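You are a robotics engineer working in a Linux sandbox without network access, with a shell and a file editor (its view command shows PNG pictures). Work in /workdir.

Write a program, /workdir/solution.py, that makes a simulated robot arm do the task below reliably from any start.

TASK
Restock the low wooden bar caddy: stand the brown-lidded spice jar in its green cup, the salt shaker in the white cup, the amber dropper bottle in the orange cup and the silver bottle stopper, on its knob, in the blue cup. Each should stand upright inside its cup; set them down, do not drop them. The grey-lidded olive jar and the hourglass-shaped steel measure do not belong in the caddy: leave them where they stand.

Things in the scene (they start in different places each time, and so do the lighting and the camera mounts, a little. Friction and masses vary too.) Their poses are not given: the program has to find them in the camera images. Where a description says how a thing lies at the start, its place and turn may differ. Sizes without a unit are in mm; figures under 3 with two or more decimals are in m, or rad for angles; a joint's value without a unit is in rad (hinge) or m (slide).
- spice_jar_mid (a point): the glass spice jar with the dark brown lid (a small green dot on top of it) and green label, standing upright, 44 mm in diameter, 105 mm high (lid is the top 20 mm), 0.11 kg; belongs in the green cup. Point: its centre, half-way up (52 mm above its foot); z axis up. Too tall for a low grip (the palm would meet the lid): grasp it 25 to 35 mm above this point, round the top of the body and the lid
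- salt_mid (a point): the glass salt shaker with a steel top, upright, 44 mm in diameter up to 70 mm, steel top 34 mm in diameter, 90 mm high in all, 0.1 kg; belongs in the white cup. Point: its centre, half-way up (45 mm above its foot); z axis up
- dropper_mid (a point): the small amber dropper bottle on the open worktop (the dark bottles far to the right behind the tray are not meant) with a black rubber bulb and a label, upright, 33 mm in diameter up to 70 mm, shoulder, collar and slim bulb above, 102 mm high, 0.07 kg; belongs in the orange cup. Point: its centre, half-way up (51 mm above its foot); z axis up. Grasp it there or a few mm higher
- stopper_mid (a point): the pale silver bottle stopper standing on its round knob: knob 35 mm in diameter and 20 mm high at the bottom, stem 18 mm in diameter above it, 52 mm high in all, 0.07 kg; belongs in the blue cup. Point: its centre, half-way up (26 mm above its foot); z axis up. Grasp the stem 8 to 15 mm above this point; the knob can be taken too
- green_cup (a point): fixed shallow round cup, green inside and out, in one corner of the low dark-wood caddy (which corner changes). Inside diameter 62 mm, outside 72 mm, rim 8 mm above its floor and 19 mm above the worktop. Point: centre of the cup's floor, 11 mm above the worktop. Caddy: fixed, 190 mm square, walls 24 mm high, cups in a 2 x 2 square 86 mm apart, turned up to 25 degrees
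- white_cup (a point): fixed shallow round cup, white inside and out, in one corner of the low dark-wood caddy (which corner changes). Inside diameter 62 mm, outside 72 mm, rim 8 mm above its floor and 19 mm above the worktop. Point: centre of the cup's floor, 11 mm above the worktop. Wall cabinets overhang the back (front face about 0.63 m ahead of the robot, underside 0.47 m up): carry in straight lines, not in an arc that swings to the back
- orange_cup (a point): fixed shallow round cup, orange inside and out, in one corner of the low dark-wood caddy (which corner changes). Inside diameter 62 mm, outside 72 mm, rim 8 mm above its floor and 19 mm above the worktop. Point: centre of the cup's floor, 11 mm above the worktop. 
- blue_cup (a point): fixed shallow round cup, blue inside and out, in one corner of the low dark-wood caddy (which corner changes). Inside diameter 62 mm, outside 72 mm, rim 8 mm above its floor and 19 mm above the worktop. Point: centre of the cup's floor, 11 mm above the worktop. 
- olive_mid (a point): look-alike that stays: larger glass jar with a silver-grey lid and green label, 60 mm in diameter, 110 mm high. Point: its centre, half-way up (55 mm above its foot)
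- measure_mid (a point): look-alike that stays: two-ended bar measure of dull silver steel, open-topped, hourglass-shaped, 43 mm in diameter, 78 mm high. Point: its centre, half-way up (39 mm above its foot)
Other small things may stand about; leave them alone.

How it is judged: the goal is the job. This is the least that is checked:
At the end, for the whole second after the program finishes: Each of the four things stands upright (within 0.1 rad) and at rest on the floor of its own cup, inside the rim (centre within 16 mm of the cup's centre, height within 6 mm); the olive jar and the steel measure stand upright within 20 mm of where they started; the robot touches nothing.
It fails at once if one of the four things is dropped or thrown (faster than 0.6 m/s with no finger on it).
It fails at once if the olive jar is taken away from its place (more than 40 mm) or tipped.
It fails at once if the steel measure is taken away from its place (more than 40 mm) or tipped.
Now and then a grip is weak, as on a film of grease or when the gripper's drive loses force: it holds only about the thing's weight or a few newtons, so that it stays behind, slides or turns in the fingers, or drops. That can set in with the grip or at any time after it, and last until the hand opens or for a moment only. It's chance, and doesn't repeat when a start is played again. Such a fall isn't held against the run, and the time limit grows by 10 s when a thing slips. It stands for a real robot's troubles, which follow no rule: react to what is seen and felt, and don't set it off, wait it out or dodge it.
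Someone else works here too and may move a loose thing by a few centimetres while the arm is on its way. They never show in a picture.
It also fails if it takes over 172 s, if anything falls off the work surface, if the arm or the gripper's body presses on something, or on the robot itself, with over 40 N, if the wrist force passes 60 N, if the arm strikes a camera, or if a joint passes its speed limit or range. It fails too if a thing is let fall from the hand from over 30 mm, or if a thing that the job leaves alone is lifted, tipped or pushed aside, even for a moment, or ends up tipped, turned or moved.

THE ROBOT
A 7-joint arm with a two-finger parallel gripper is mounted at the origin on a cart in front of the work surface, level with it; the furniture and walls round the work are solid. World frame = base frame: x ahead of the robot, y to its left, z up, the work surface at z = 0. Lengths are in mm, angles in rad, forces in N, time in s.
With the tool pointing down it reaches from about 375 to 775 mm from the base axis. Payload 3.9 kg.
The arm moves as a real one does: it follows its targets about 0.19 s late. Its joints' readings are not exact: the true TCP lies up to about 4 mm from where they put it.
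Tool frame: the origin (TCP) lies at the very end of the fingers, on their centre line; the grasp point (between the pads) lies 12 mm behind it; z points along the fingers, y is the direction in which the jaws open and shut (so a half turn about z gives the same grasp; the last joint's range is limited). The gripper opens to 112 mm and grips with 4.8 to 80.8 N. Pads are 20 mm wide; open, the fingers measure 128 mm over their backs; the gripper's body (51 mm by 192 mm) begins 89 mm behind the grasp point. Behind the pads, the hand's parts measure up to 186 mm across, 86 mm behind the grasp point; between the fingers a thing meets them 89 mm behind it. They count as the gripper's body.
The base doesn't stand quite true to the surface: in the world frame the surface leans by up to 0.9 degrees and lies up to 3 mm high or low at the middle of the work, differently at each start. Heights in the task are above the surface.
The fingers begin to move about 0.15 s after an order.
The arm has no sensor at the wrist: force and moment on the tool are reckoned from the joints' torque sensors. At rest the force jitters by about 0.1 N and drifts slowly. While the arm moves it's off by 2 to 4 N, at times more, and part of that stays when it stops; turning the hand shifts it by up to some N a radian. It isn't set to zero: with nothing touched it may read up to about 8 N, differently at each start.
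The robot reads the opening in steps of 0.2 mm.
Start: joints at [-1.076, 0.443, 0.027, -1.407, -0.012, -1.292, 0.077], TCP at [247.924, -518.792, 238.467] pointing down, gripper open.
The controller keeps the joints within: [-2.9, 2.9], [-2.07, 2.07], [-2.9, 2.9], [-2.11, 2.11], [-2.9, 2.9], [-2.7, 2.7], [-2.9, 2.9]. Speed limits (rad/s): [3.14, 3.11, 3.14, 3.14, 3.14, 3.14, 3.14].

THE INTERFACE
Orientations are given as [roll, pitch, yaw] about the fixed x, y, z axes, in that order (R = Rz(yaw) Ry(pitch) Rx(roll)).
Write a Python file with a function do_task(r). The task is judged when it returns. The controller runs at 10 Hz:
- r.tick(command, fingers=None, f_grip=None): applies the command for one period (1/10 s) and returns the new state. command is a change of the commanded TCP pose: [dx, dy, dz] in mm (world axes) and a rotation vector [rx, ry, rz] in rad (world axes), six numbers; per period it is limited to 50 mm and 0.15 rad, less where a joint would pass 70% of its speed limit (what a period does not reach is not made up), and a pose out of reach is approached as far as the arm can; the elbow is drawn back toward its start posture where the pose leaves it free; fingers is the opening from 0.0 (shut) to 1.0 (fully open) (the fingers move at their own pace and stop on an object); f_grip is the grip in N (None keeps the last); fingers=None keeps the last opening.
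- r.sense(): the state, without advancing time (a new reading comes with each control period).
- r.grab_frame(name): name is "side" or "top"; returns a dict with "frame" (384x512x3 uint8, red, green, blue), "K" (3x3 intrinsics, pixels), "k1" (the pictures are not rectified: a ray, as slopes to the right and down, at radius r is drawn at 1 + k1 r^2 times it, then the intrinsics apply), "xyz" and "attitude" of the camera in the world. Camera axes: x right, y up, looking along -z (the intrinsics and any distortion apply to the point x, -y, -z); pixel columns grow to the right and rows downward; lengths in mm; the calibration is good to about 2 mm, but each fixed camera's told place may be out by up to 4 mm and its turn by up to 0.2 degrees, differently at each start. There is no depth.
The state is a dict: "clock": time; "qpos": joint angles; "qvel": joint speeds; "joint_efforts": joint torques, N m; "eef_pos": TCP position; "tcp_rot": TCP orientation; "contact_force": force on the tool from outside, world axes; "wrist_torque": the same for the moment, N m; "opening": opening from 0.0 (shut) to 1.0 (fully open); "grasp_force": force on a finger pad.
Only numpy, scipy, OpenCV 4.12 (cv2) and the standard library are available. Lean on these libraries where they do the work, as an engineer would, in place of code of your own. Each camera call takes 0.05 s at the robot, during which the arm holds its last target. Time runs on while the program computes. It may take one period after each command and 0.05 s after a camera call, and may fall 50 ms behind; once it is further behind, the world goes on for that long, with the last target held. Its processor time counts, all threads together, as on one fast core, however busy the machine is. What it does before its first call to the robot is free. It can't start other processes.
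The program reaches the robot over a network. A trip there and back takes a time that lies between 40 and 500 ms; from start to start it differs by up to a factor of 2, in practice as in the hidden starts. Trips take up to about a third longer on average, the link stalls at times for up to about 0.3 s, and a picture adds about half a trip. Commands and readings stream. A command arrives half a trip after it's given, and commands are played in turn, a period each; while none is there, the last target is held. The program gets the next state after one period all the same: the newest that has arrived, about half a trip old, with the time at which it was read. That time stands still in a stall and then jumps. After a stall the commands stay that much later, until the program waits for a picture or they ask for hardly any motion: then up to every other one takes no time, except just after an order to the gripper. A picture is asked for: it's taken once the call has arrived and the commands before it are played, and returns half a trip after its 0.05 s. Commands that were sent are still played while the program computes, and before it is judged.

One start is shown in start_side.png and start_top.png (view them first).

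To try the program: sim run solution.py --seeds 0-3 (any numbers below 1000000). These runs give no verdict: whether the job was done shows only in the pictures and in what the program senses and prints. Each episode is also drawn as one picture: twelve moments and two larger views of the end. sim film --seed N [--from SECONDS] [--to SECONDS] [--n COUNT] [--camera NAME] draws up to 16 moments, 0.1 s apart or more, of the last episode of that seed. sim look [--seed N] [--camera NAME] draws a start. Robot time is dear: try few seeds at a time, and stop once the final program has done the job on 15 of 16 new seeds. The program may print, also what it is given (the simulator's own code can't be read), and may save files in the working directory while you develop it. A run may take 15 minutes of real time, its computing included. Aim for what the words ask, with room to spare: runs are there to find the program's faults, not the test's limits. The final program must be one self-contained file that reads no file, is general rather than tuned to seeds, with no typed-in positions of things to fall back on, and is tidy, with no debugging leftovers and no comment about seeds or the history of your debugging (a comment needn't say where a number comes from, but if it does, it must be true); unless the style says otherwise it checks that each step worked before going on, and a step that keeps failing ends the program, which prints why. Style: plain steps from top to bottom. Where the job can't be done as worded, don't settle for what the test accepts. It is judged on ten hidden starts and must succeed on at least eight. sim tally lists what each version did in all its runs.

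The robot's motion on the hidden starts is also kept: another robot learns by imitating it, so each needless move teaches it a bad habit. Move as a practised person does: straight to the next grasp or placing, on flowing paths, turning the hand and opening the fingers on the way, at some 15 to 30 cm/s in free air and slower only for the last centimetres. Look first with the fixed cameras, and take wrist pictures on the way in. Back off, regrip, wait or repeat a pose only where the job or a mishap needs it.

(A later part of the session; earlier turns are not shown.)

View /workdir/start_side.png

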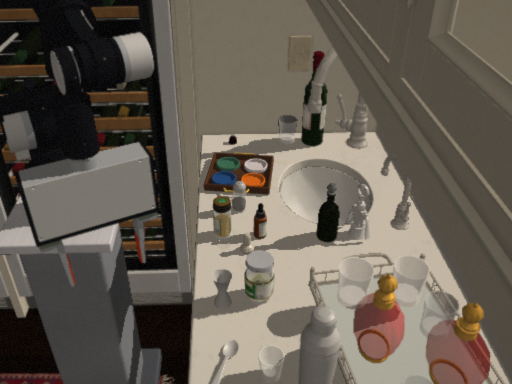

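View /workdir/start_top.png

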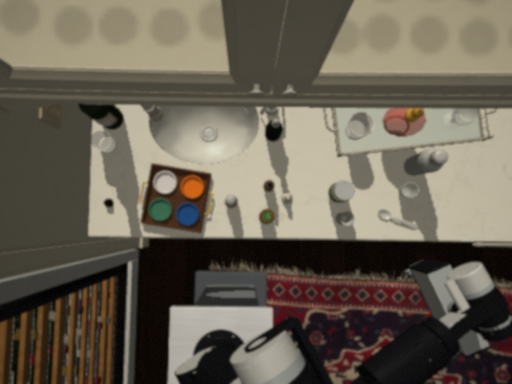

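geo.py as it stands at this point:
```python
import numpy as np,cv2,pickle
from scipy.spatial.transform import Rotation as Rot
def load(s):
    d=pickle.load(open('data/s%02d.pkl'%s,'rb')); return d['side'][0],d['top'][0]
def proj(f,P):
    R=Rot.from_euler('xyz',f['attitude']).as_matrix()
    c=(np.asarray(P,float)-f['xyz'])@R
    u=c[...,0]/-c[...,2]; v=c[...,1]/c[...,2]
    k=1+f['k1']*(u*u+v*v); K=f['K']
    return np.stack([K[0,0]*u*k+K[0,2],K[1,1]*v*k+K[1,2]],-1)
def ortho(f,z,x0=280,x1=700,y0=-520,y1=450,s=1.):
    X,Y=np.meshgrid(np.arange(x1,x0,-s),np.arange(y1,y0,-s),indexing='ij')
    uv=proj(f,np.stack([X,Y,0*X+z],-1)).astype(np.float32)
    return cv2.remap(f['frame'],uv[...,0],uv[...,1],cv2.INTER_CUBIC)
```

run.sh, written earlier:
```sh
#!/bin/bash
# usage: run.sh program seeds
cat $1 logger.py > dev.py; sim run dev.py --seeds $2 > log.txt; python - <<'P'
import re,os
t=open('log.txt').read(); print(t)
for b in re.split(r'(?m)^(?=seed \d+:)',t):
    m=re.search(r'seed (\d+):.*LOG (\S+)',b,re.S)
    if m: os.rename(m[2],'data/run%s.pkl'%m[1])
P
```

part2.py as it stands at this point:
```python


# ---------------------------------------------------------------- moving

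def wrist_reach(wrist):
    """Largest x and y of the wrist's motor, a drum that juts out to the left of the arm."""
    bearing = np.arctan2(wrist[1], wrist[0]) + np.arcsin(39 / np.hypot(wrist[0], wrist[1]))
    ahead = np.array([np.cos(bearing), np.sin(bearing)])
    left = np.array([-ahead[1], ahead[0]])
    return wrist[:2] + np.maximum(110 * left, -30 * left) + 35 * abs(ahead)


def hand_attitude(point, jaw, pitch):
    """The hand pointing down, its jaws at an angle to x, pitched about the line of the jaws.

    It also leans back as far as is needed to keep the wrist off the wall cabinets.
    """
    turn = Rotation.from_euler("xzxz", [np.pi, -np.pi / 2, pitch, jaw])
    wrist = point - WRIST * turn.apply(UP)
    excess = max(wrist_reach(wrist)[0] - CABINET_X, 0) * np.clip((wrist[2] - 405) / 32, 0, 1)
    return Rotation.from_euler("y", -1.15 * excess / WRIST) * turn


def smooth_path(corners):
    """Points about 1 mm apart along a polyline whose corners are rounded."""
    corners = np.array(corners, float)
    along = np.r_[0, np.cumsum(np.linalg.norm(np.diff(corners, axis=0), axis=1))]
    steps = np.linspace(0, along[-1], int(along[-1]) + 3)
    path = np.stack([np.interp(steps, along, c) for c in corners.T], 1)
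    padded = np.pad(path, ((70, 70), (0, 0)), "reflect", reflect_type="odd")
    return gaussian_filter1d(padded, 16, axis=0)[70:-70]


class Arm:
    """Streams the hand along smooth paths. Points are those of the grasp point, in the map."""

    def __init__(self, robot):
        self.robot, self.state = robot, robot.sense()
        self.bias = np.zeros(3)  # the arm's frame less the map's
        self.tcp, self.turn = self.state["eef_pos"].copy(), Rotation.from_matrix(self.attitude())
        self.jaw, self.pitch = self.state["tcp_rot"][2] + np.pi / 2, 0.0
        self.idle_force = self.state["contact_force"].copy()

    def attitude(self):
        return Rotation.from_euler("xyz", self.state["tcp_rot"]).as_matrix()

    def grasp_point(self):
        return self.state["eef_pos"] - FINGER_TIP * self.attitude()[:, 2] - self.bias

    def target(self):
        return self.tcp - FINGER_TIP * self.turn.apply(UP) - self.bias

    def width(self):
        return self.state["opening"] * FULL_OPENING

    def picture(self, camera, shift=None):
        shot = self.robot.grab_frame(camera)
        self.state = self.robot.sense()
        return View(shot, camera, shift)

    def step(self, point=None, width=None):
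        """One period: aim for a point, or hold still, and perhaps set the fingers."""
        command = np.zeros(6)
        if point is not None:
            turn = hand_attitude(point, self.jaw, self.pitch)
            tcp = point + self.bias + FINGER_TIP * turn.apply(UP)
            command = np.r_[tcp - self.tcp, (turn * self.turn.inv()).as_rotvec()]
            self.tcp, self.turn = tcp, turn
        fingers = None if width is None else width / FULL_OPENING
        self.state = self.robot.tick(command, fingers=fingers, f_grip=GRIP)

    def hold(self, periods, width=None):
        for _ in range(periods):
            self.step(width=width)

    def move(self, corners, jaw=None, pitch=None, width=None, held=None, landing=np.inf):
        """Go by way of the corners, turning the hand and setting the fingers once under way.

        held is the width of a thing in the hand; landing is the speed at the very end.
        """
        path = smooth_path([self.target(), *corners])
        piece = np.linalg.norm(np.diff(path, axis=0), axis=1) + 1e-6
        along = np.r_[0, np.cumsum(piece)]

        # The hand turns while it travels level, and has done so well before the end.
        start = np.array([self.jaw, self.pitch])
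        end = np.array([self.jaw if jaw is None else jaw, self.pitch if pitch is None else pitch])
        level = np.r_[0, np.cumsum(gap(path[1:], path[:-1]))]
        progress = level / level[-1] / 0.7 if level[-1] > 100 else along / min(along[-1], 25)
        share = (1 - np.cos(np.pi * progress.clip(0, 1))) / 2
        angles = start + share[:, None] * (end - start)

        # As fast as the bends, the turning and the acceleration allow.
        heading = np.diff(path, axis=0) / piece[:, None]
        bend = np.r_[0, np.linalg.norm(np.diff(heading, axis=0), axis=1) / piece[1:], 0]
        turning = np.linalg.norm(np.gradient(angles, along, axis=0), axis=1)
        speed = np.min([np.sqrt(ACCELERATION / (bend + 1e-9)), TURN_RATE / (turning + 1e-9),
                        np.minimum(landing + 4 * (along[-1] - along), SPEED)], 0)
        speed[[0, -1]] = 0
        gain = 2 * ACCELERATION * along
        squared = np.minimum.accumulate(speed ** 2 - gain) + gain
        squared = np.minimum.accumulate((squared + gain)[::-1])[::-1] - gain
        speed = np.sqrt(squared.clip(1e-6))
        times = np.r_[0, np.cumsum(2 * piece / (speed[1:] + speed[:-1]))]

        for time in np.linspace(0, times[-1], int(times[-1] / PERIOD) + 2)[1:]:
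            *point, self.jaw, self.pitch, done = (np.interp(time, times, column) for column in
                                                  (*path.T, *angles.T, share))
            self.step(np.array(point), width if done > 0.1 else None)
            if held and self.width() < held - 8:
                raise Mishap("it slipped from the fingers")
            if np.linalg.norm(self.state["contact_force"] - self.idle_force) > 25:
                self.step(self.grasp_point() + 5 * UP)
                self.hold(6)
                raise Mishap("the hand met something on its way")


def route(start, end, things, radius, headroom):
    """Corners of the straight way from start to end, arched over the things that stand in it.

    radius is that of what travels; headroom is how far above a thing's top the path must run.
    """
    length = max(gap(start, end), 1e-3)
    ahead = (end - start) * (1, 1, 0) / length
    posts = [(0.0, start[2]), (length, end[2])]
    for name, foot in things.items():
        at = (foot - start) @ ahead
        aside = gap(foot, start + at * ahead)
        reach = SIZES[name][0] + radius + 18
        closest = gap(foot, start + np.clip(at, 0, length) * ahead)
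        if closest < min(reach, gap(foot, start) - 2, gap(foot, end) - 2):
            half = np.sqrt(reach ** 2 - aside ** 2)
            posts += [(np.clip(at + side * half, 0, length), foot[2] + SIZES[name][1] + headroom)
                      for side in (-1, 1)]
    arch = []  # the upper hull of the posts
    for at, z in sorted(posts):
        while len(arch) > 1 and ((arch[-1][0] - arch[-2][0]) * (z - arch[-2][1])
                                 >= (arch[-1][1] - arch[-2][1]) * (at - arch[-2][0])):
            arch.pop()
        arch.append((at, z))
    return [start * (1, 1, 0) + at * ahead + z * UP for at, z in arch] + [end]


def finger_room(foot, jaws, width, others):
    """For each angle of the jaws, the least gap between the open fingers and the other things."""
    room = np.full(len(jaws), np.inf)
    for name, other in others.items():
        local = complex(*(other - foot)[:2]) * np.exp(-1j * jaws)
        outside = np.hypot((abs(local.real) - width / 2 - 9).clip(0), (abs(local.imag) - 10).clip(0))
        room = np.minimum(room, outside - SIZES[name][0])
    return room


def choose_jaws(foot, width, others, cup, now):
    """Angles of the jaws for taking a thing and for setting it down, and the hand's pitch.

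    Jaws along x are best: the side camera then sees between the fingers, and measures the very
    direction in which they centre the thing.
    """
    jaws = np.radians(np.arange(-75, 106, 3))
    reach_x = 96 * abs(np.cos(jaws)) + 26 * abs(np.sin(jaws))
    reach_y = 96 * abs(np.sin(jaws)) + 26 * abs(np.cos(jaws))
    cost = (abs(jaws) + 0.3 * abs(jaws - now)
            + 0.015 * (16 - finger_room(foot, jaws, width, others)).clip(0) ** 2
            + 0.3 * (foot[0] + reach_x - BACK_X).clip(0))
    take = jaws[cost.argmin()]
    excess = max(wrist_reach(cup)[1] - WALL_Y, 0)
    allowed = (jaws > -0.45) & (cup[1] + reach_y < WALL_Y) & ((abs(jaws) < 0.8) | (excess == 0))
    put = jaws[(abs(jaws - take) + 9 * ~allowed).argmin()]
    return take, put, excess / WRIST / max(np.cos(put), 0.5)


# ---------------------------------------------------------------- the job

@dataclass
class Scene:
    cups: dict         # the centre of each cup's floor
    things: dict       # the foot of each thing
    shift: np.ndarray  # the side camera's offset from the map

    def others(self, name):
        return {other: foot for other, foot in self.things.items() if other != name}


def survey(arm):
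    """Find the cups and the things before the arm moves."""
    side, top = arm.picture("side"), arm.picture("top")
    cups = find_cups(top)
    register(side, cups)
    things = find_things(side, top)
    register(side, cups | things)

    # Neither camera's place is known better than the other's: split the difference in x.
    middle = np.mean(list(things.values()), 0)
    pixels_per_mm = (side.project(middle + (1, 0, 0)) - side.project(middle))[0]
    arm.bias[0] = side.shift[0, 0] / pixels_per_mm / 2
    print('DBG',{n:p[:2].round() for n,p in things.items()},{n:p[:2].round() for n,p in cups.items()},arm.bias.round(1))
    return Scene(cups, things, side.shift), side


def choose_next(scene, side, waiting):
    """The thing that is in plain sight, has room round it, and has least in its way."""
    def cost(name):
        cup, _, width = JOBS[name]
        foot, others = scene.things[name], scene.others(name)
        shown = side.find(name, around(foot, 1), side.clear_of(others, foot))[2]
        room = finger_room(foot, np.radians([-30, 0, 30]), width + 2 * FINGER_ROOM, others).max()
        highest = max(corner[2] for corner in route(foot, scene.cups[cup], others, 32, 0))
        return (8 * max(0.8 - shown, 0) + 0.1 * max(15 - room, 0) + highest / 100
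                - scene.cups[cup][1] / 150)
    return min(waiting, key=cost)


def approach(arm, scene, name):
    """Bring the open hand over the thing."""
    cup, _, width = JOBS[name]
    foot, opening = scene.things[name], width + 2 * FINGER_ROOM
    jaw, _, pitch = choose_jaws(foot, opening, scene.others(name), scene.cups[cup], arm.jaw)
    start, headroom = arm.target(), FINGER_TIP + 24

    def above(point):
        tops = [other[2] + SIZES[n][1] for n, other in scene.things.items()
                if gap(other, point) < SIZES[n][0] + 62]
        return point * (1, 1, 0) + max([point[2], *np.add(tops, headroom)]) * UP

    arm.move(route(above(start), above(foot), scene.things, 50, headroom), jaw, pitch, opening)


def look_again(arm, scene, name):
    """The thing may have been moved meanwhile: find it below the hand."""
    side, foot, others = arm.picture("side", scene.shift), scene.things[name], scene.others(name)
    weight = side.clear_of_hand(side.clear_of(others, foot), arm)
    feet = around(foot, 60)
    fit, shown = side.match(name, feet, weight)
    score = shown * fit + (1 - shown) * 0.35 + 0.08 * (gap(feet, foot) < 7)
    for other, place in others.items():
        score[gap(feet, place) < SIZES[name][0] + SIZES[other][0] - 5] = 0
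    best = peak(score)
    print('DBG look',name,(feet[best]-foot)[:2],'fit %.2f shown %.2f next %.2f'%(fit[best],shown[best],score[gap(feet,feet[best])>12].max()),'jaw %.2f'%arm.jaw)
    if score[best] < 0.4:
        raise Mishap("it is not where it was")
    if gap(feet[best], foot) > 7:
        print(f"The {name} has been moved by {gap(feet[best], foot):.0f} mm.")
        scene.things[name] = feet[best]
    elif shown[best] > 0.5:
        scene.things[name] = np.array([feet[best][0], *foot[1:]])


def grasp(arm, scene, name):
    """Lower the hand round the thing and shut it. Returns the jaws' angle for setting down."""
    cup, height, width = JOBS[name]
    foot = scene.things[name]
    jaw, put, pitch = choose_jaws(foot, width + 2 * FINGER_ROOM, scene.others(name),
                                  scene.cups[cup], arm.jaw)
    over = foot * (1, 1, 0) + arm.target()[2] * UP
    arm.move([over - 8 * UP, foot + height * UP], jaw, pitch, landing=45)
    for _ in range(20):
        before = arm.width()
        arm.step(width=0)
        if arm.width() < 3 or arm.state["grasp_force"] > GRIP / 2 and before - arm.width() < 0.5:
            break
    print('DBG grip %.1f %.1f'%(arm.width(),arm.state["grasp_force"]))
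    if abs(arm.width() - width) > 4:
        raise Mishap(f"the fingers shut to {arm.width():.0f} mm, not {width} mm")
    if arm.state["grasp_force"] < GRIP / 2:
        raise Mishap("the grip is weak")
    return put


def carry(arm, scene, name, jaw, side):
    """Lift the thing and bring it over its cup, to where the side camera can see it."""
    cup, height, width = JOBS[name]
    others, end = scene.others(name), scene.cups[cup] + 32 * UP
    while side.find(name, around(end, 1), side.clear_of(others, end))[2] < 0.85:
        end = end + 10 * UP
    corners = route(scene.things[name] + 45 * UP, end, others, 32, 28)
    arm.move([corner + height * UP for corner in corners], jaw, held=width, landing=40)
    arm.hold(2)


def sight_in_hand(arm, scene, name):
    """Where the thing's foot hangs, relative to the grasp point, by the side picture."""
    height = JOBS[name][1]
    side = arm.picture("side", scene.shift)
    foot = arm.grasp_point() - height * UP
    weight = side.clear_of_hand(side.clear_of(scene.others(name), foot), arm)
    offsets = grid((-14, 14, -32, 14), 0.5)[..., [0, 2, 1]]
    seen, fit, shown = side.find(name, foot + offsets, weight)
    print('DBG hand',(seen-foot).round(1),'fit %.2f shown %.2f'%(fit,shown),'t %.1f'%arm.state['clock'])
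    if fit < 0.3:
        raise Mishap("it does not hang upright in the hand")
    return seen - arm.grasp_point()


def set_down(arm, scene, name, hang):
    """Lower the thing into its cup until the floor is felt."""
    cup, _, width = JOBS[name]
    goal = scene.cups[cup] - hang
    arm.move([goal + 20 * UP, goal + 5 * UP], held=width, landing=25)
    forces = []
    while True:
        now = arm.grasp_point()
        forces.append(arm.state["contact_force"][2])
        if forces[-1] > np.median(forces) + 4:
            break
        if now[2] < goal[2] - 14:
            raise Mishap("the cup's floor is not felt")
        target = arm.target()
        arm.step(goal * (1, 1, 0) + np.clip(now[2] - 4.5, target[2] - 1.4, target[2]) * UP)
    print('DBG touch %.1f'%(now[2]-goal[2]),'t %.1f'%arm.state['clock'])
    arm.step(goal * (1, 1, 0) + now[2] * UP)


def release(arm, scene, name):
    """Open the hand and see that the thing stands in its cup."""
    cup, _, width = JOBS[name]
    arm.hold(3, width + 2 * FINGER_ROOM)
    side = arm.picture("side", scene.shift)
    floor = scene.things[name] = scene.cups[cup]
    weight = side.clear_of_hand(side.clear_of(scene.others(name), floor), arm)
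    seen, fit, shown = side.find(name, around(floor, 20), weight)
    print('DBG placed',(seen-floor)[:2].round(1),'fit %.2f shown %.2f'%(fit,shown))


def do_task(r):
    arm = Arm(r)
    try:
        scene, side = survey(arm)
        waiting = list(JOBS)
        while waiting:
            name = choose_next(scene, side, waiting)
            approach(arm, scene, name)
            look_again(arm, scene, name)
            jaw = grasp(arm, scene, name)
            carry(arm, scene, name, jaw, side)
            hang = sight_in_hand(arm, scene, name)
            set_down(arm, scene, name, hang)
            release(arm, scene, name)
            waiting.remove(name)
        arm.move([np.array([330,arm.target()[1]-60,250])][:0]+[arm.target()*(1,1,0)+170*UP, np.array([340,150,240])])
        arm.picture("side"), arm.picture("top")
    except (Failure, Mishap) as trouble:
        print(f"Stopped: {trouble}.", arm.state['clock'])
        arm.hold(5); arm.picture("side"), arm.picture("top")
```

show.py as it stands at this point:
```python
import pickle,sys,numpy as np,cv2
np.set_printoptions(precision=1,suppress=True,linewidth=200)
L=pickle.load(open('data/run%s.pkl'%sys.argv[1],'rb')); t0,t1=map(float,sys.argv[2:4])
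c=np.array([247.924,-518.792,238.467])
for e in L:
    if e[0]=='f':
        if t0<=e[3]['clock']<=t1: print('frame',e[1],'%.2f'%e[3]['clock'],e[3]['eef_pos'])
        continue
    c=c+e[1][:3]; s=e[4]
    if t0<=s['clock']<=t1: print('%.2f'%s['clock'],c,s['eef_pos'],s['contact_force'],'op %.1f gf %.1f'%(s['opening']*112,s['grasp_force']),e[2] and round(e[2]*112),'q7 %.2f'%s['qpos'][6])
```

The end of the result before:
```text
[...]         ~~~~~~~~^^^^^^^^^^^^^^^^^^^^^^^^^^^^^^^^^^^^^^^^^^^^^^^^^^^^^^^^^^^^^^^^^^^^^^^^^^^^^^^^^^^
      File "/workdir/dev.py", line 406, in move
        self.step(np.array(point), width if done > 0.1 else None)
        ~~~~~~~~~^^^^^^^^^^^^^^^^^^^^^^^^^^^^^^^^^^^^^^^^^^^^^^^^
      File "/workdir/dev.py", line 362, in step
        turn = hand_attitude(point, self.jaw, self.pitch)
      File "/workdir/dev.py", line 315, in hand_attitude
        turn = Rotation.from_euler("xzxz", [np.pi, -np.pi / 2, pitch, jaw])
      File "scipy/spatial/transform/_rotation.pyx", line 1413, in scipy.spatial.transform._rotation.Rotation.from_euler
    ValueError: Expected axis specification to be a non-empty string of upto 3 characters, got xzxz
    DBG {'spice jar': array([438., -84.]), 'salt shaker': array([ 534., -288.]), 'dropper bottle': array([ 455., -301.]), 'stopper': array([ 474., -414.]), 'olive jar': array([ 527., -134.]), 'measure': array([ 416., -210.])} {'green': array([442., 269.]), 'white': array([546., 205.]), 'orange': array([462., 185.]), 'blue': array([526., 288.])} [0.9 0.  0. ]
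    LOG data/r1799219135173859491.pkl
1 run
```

```bash
cd /workdir; sed -i 's/Rotation.from_euler("xzxz", \[np.pi, -np.pi \/ 2, pitch, jaw\])/Rotation.from_euler("xyz", [np.pi, pitch, jaw - np.pi \/ 2])/' part2.py; cat part1.py part2.py > try.py; ./run.sh try.py 8
```

```text
seed 8: ran (21.83 s, 2.04 s of it while the program computed)
  peaks (forces smoothed over 0.04 s; joint_speed as a share of its limit): {'wrist_N': 30.12, 'joint_speed': 0.34}; upsets: ['spice_jar was moved 16 mm at 4.6 s']
  printed:
    DBG {'spice jar': array([438., -84.]), 'salt shaker': array([ 534., -288.]), 'dropper bottle': array([ 455., -301.]), 'stopper': array([ 474., -414.]), 'olive jar': array([ 527., -134.]), 'measure': array([ 416., -210.])} {'green': array([442., 269.]), 'white': array([546., 205.]), 'orange': array([462., 185.]), 'blue': array([526., 288.])} [0.9 0.  0. ]
    DBG look spice jar [ 9. 14.] fit 0.72 shown 1.00 next 0.46 jaw 0.00
    The spice jar has been moved by 17 mm.
    DBG grip 43.3 13.0
    DBG hand [ 1.5  0.  -1. ] fit 0.43 shown 0.86 t 9.5
    DBG touch -0.5 t 11.9
    DBG placed [0. 1.] fit 0.42 shown 1.00
    DBG look stopper [0. 0.] fit 0.51 shown 1.00 next 0.43 jaw 0.00
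    DBG grip 16.3 13.0
    Stopped: the hand met something on its way. 19.0917
    LOG data/r1799219169467311822.pkl
seed 8 drawn, picture: /workdir/pics/film_27_8.png
1 run
```

```bash
cd /workdir; python show.py 8 6 22; cat > fr.py <<'E'
import pickle,numpy as np,cv2,sys
from geo import proj
L=[e for e in pickle.load(open('data/run%s.pkl'%sys.argv[1],'rb')) if e[0]=='f'][2:]
ims=[]
for e in L:
    f=e[2]
    if e[1]=='side':
        u=proj(f,e[3]['eef_pos']-[0,0,20]).astype(int).clip(60,[440,320]); im=f['frame'][u[1]-60:u[1]+60,u[0]-48:u[0]+48]; im=cv2.resize(im,None,fx=4,fy=4,interpolation=cv2.INTER_CUBIC)
    else: im=cv2.resize(cv2.rotate(f['frame'][90:290,100:350],cv2.ROTATE_90_CLOCKWISE),(384,480),interpolation=cv2.INTER_CUBIC)
    cv2.putText(im,'%.1f'%e[3]['clock'],(4,18),0,.6,(255,0,0),2); ims.append(im)
if len(sys.argv)>2: ims=ims[int(sys.argv[2]):int(sys.argv[3])]
while len(ims)%5: ims.append(0*ims[0])
cv2.imwrite('a.png',np.vstack([np.hstack(ims[i:i+5]) for i in range(0,len(ims),5)])[...,::-1])
E
python fr.py 8
```

View /workdir/a.png

```text
6.01 [448.5 -69.8  68.6] [450.5 -70.2  98.1] [-2.6  0.4  3. ] op 70.1 gf 0.0 None q7 1.52
6.11 [448.5 -69.8  68.6] [449.4 -70.   86.6] [-0.7 -0.6  1.9] op 70.1 gf 0.0 0.0 q7 1.52
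6.20 [448.5 -69.8  68.6] [448.9 -70.2  78.7] [-0.5  0.7  0.8] op 70.1 gf 0.0 0.0 q7 1.52
6.31 [448.5 -69.8  68.6] [448.7 -70.8  72.7] [-1.2  2.5  2.2] op 70.1 gf 0.0 0.0 q7 1.52
6.38 [448.5 -69.8  68.6] [448.6 -70.6  70.7] [-1.4  2.7  1.3] op 70.1 gf 0.0 0.0 q7 1.52
6.49 [448.5 -69.8  68.6] [448.7 -70.2  69.4] [-0.4  1.5  1.9] op 62.3 gf 0.0 0.0 q7 1.52
6.60 [448.5 -69.8  68.6] [448.5 -70.1  69. ] [-1.   1.   1.7] op 49.3 gf 0.0 0.0 q7 1.52
6.71 [448.5 -69.8  68.6] [448.1 -70.1  68.8] [-0.1  1.2  7.2] op 43.3 gf 13.0 0.0 q7 1.51
6.81 [448.5 -69.8  68.6] [448.  -70.   68.7] [0.8 0.9 9.6] op 43.3 gf 13.0 0.0 q7 1.51
6.90 [448.5 -69.8  71.6] [447.9 -70.   68.7] [ 1.9  1.2 11.9] op 43.3 gf 13.0 None q7 1.51
7.00 [448.5 -69.7  80.7] [447.7 -70.   68.7] [ 1.7  1.4 13.2] op 43.3 gf 13.0 None q7 1.51
7.11 [448.5 -68.7  95.1] [447.7 -70.   68.7] [ 1.7  1.5 12.2] op 43.3 gf 13.0 None q7 1.50
7.20 [448.4 -64.7 105.8] [447.6 -70.   68.8] [0.3 1.1 5. ] op 43.3 gf 13.0 None q7 1.50
7.29 [448.3 -56.4 111.3] [446.2 -69.7  69.3] [-1.6  1.8 -1.2] op 43.3 gf 13.0 None q7 1.50
7.41 [448.1 -41.5 113.2] [445.2 -69.3  76.3] [-2.5 -0.9  0.9] op 43.3 gf 13.0 None q7 1.50
7.51 [447.7 -20.3 113.3] [446.9 -68.1  89. ] [-0.3  1.1  1.7] op 43.3 gf 13.0 None q7 1.50
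7.60 [447.4   6.  113.2] [448.1 -64.7  99.9] [-0.8  1.7  2.1] op 43.3 gf 13.0 None q7 1.51
7.68 [446.9  32.9 113. ] [448.5 -58.5 106.7] [-2.   1.1  1.3] op 43.3 gf 13.0 None q7 1.52
7.79 [446.5  59.9 112.9] [448.7 -45.2 111.3] [-2.   0.8  0.8] op 43.3 gf 13.0 None q7 1.56
7.90 [446.1  86.8 112.7] [450.2 -26.1 114. ] [-1.1 -0.3  0.6] op 43.3 gf 13.0 None q7 1.60
8.00 [445.7 113.8 112.5] [451.5  -2.3 115.1] [-1.2  1.1  0.2] op 43.3 gf 13.0 None q7 1.66
8.11 [445.3 140.7 112.4] [451.2  26.5 115. ] [-2.1  0.7  1. ] op 43.3 gf 13.0 None q7 1.72
8.20 [444.9 167.6 112.2] [449.1  50.6 114.9] [-1.   1.1 -0.2] op 43.3 gf 13.0 None q7 1.78
8.31 [444.5 194.6 112.1] [447.3  79.4 116. ] [-2.3  0.6  2.1] op 43.3 gf 13.0 None q7 1.85
8.41 [444.1 219.3 111.9] [447.5 106.4 117. ] [-0.7  1.2  0.7] op 43.3 gf 13.0 None q7 1.91
8.51 [443.9 237.9 111.8] [447.2 133.3 117.1] [-1.8  1.2  0.4] op 43.3 gf 13.0 None q7 1.97
8.60 [443.7 251.  111.7] [446.8 158.  117. ] [-1.8  0.8  1.2] op 43.3 gf 13.0 None q7 2.02
8.68 [443.5 259.8 111.7] [446.5 180.2 116.9] [-0.7  2.3  0.7] op 43.3 gf 13.0 None q7 2.06
8.78 [443.4 265.9 111.6] [446.  203.2 116.8] [-2.9  1.9  0.3] op 43.3 gf 13.0 None q7 2.11
8.88 [443.4 268.7 111.6] [445.4 224.5 116.6] [-1.4  3.8 -0.8] op 43.3 gf 13.0 None q7 2.15
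9.00 [443.4 268.7 111.6] [444.8 244.1 116.2] [0.5 0.6 0.6] op 43.3 gf 13.0 None q7 2.18
9.07 [443.4 268.7 111.6] [444.5 252.6 115.1] [-0.8  0.2  1.2] op 43.3 gf 13.0 None q7 2.20
frame side 9.47 [442.7 270.2 111.7]
9.55 [443.2 268.7 109.1] [443.1 269.6 111.7] [-3.1  3.6 -0.5] op 43.3 gf 13.0 None q7 2.22
9.68 [442.7 268.7 101.9] [443.6 268.6 111.8] [-2.7  3.1  0.2] op 43.3 gf 13.0 None q7 2.22
9.75 [442.3 268.7  95.3] [443.8 268.4 111.8] [-2.3  2.9 -0. ] op 43.3 gf 13.0 None q7 2.22
9.88 [442.1 268.7  90.6] [443.3 268.3 111.1] [-2.2  3.4  0.5] op 43.3 gf 13.0 None q7 2.22
9.98 [442.  268.7  87.3] [444.2 269.2 108.6] [-2.4  2.1  0.9] op 43.3 gf 13.0 None q7 2.22
10.07 [441.9 268.7  85.6] [444.6 269.8 104.2] [-3.8  2.2  1.7] op 43.3 gf 13.0 None q7 2.22
10.18 [441.9 268.7  85.6] [443.3 269.2  97.9] [-2.6  1.6  1.6] op 43.3 gf 13.0 None q7 2.22
10.29 [441.9 268.7  85.6] [442.4 268.9  91.9] [-1.6  1.2  1.6] op 43.3 gf 13.0 None q7 2.22
10.36 [441.9 268.7  85.6] [442.2 268.8  89.4] [-1.8  0.8  0.7] op 43.3 gf 13.0 None q7 2.22
10.46 [441.9 268.7  85.5] [442.  268.7  87.1] [-1.7  0.9  1.2] op 43.3 gf 13.0 None q7 2.21
10.55 [441.9 268.7  84.1] [441.9 268.7  86.2] [-1.4  0.8  1. ] op 43.3 gf 13.0 None q7 2.21
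10.68 [441.9 268.7  82.7] [441.9 268.7  85.8] [-1.4  0.9  1.7] op 43.3 gf 13.0 None q7 2.21
10.77 [441.9 268.7  82. ] [441.7 268.5  85.6] [-1.   0.9  1.4] op 43.3 gf 13.0 None q7 2.21
10.86 [441.9 268.7  81.8] [441.6 268.5  85.3] [-1.   0.4  1.2] op 43.3 gf 13.0 None q7 2.21
10.99 [441.9 268.7  81.4] [441.8 268.6  84.1] [-0.9  1.1  1.8] op 43.3 gf 13.0 None q7 2.21
11.02 [441.9 268.7  80.2] [441.8 268.6  83.8] [-0.8  1.7  2. ] op 43.3 gf 13.0 None q7 2.21
11.02 [441.9 268.7  79.9] [441.8 268.6  83.8] [-0.8  1.7  2. ] op 43.3 gf 13.0 None q7 2.21
11.29 [441.9 268.7  79.9] [441.9 268.7  81.8] [-1.3  2.2  0.7] op 43.3 gf 13.0 None q7 2.20
11.38 [441.9 268.7  78.5] [441.8 268.7  81.6] [-1.1  2.   0.5] op 43.3 gf 13.0 None q7 2.20
11.48 [441.9 268.7  77.7] [441.9 268.7  81.3] [-1.2  2.   0.1] op 43.3 gf 13.0 None q7 2.20
11.57 [441.9 268.7  77.4] [442.  268.8  80.8] [-1.   1.3 -0.1] op 43.3 gf 13.0 None q7 2.20
11.69 [441.9 268.7  76.9] [441.9 268.7  80.2] [-1.1  1.2  0.1] op 43.3 gf 13.0 None q7 2.20
11.79 [441.9 268.7  76.3] [441.9 268.7  79.8] [-1.   1.   0.5] op 43.3 gf 13.0 None q7 2.20
11.88 [441.9 268.7  75.9] [442.2 268.7  79.5] [-1.7  1.1 12.2] op 43.3 gf 13.0 None q7 2.20
11.98 [441.9 268.7  80.1] [442.3 268.7  79.4] [-2.5  0.8 18.1] op 43.3 gf 13.0 None q7 2.20
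12.09 [441.9 268.7  80.1] [442.4 268.7  79.2] [-3.6  0.5 21.3] op 43.3 gf 13.0 70 q7 2.20
12.19 [441.9 268.7  80.1] [442.5 268.7  79.1] [-3.8  0.4 25.5] op 43.3 gf 13.0 70 q7 2.19
12.28 [441.9 268.7  80.1] [442.5 268.7  79. ] [-4.6  0.4 28.4] op 43.3 gf 13.0 70 q7 2.19
frame side 12.78 [440.9 267.9  78.9]
12.92 [441.9 268.7  83.2] [441.5 268.4  79.5] [-0.8  1.6  1.3] op 69.9 gf 0.0 None q7 2.19
13.03 [441.9 268.7  92.6] [441.7 268.6  79.8] [-0.2  1.6  0.8] op 70.1 gf 0.0 None q7 2.19
13.12 [441.9 268.6 108.1] [441.7 268.6  79.9] [-0.4  1.5  0.7] op 70.1 gf 0.0 None q7 2.19
13.22 [442.  267.1 124.6] [441.4 268.3  80.4] [0.1 1.7 0.1] op 70.1 gf 0.0 None q7 2.19
13.32 [442.2 262.4 134.2] [440.5 267.7  82.7] [-0.4  1.3 -0.2] op 70.1 gf 0.0 None q7 2.19
13.39 [442.7 252.7 138.8] [440.3 267.5  88.3] [-1.5  0.5 -0.1] op 70.1 gf 0.0 None q7 2.19
13.53 [443.5 236.  140.1] [441.4 267.7 107.7] [-1.7  0.1  2.8] op 70.1 gf 0.0 None q7 2.19
13.62 [444.6 213.1 139.9] [441.4 266.8 121.5] [-2.   3.1  4. ] op 70.1 gf 0.0 None q7 2.18
13.71 [446.  185.9 139.6] [440.9 263.9 130. ] [-1.8  3.2  0.8] op 70.1 gf 0.0 None q7 2.17
13.82 [447.3 158.6 139.2] [444.1 254.3 137.9] [-1.5  4.7  1.1] op 70.1 gf 0.0 44 q7 2.15
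13.93 [448.7 131.2 138.9] [445.2 234.8 140.4] [-1.6  3.7  2.6] op 70.1 gf 0.0 44 q7 2.12
14.03 [450.  103.9 138.6] [445.  211.1 140.9] [-0.7  3.   2.2] op 70.1 gf 0.0 44 q7 2.07
14.09 [451.4  76.5 138.2] [446.1 194.3 141. ] [-1.6  3.2  0.9] op 69.9 gf 0.0 44 q7 2.04
14.22 [452.7  49.2 137.9] [448.2 158.7 140.8] [-1.9  3.4  1. ] op 57.5 gf 0.0 44 q7 1.96
14.32 [454.   21.9 137.5] [449.5 133.9 140.6] [-0.2  2.3  2.3] op 47.1 gf 0.0 44 q7 1.91
14.39 [455.4  -5.5 137.2] [450.6 113.5 140.4] [-0.3 -0.   1.3] op 44.8 gf 0.0 44 q7 1.86
14.53 [456.7 -32.8 136.8] [452.5  77.1 139.9] [-1.5  1.6  0.5] op 44.0 gf 0.0 44 q7 1.78
14.62 [458.1 -60.2 136.5] [453.9  49.8 139.6] [0.1 1.7 0.9] op 44.0 gf 0.0 44 q7 1.71
14.73 [459.4 -87.5 136.2] [455.3  20.3 139.8] [-0.4  0.   0.9] op 44.0 gf 0.0 44 q7 1.64
14.83 [ 460.8 -114.9  135.8] [455.   -6.8 140.1] [-1.8  3.1  0.2] op 44.0 gf 0.0 44 q7 1.58
14.93 [ 462.1 -142.2  135.5] [456.  -32.6 140.5] [-2.1  1.7  1.1] op 44.0 gf 0.0 44 q7 1.52
15.03 [ 463.5 -169.5  135.1] [458.  -54.  140.5] [-1.   1.1  1.8] op 44.0 gf 0.0 44 q7 1.47
15.12 [ 464.8 -196.9  134.7] [460.  -78.7 140.3] [-2.5  2.   4.1] op 44.0 gf 0.0 44 q7 1.41
15.22 [ 466.2 -224.2  133.9] [ 461.3 -102.9  140.1] [-1.7  2.7  1.3] op 44.0 gf 0.0 44 q7 1.36
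15.33 [ 467.5 -251.6  132.7] [ 462.9 -134.4  139.8] [-3.2  1.7  2.1] op 44.0 gf 0.0 44 q7 1.29
15.43 [ 468.9 -278.9  131.5] [ 464.  -159.9  139.6] [-0.3  2.   1.5] op 44.0 gf 0.0 44 q7 1.24
15.53 [ 470.2 -306.2  130.2] [ 464.7 -188.5  139.5] [-2.1  1.5  1.3] op 44.0 gf 0.0 44 q7 1.19
15.60 [ 471.5 -333.5  128.9] [ 464.9 -210.3  139.3] [-0.8  1.3  0.4] op 44.0 gf 0.0 44 q7 1.15
15.73 [ 472.7 -357.9  127.5] [ 466.4 -246.9  138.3] [-1.3  2.7  1.9] op 44.0 gf 0.0 44 q7 1.09
15.82 [ 473.6 -375.7  123.9] [ 467.8 -271.4  137.3] [-2.   2.1  3.2] op 44.0 gf 0.0 44 q7 1.05
15.93 [ 474.2 -387.9  115.7] [ 469.4 -298.   136.1] [-0.6  2.8 -0.1] op 44.0 gf 0.0 44 q7 1.01
16.03 [ 474.8 -399.2  100.5] [ 471.  -326.4  134.7] [-2.1  1.3  0.7] op 44.0 gf 0.0 44 q7 0.97
16.13 [ 475.2 -407.4   87.3] [ 471.8 -350.5  132.8] [-2.4  0.5  0.9] op 44.0 gf 0.0 44 q7 0.94
16.23 [ 475.4 -412.1   79.3] [ 472.4 -369.8  128.8] [-2.2  0.4  3.1] op 44.0 gf 0.0 44 q7 0.92
16.33 [ 475.5 -413.7   76.6] [ 472.4 -383.9  120.3] [-0.7  2.2  2.1] op 44.0 gf 0.0 44 q7 0.91
frame side 16.72 [ 474.5 -411.3   79. ]
16.82 [ 475.5 -413.7   73.4] [ 475.1 -412.7   77.6] [-1.6  1.8  2.1] op 44.0 gf 0.0 None q7 0.88
16.91 [ 475.5 -413.7   63.7] [ 475.5 -413.3   77.4] [-1.8  1.5  1.9] op 44.0 gf 0.0 None q7 0.88
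17.02 [ 475.5 -413.7   49.4] [ 475.7 -413.5   77.2] [-1.7  1.2  2. ] op 44.0 gf 0.0 None q7 0.88
17.09 [ 475.5 -413.7   38.9] [ 476.2 -414.    76.6] [-1.4  2.4  2.3] op 44.0 gf 0.0 None q7 0.88
17.20 [ 475.5 -413.7   31.8] [ 478.3 -415.7   73.1] [-1.7  1.9  2.5] op 44.0 gf 0.0 None q7 0.88
17.32 [ 475.5 -413.7   28.6] [ 477.8 -415.4   61.5] [-0.9  1.5  1.9] op 44.0 gf 0.0 None q7 0.88
17.42 [ 475.5 -413.7   28.6] [ 476.5 -414.4   49. ] [-1.1  1.7  0.9] op 44.0 gf 0.0 0.0 q7 0.88
17.48 [ 475.5 -413.7   28.6] [ 476. -414.   42.] [-1.9  2.2  2.2] op 44.0 gf 0.0 0.0 q7 0.88
17.60 [ 475.5 -413.7   28.6] [ 475.5 -413.8   33.6] [-2.6  2.1  1.2] op 44.0 gf 0.0 0.0 q7 0.89
17.60 [ 475.5 -413.7   28.6] [ 475.5 -413.8   33.6] [-2.6  2.1  1.2] op 44.0 gf 0.0 0.0 q7 0.89
17.82 [ 475.5 -413.7   28.6] [ 475.6 -413.9   29.2] [-2.7  1.7  0.9] op 31.5 gf 0.0 0.0 q7 0.89
17.90 [ 475.5 -413.7   28.6] [ 475.7 -413.9   29. ] [-1.7  1.6  1.7] op 21.3 gf 0.2 0.0 q7 0.89
18.02 [ 475.5 -413.7   28.6] [ 475.6 -414.    28.8] [-2.9  2.9  7. ] op 16.3 gf 12.9 0.0 q7 0.89
18.08 [ 475.5 -413.7   28.6] [ 475.7 -414.1   28.9] [-2.9  2.9  9.1] op 16.3 gf 13.0 0.0 q7 0.89
18.22 [ 475.5 -413.7   31.8] [ 475.7 -414.2   28.7] [-3.6  4.8 18.5] op 16.3 gf 13.2 None q7 0.89
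18.30 [ 475.5 -413.7   41.2] [ 475.7 -414.4   28.6] [-4.4  6.1 23.2] op 16.3 gf 13.4 None q7 0.90
18.41 [ 475.5 -413.1   56.8] [ 475.8 -414.5   28.5] [-4.3  6.6 26.3] op 16.3 gf 13.6 None q7 0.90
18.51 [ 475.9 -414.8   34.1] [ 475.9 -414.5   28.4] [-4.6  6.9 29. ] op 16.3 gf 13.7 None q7 0.90
18.61 [ 475.9 -414.8   34.1] [ 476.  -414.7   28.4] [-4.5  6.8 26.5] op 16.3 gf 13.6 None q7 0.90
18.71 [ 475.9 -414.8   34.1] [ 476.3 -414.4   29.2] [-0.9  1.6 -0.8] op 16.1 gf 12.8 None q7 0.90
18.82 [ 475.9 -414.8   34.1] [ 473.2 -411.6   35.6] [-2.8  1.9  0.5] op 16.1 gf 12.8 None q7 0.90
18.92 [ 475.9 -414.8   34.1] [ 473.2 -412.    40.6] [-2.   1.9  1.7] op 16.1 gf 12.8 None q7 0.90
19.02 [ 475.9 -414.8   34.1] [ 474.6 -413.5   40.4] [-1.5  1.5  1. ] op 16.1 gf 12.8 None q7 0.91
19.09 [ 475.9 -414.8   34.1] [ 475.7 -414.6   39.4] [-2.3  1.6  0.5] op 16.1 gf 12.8 None q7 0.91
19.22 [ 475.9 -414.8   34.1] [ 476.2 -415.    37.1] [-2.5  1.6  0.8] op 16.1 gf 12.8 None q7 0.91
19.32 [ 475.9 -414.8   34.1] [ 476.3 -415.1   35.9] [-2.3  2.1  1. ] op 16.1 gf 12.8 None q7 0.91
19.42 [ 475.9 -414.8   34.1] [ 476.4 -415.2   35.3] [-2.3  1.9  1.5] op 16.1 gf 12.8 None q7 0.91
19.51 [ 475.9 -414.8   34.1] [ 476.6 -415.3   35. ] [-2.2  2.2  1.7] op 16.1 gf 12.8 None q7 0.91
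19.62 [ 475.9 -414.8   34.1] [ 476.7 -415.4   34.9] [-2.2  2.7  1.5] op 16.1 gf 12.8 None q7 0.91
frame side 20.10 [ 475.9 -414.7   33.6]
frame top 20.43 [ 475.7 -414.6   33.4]
```

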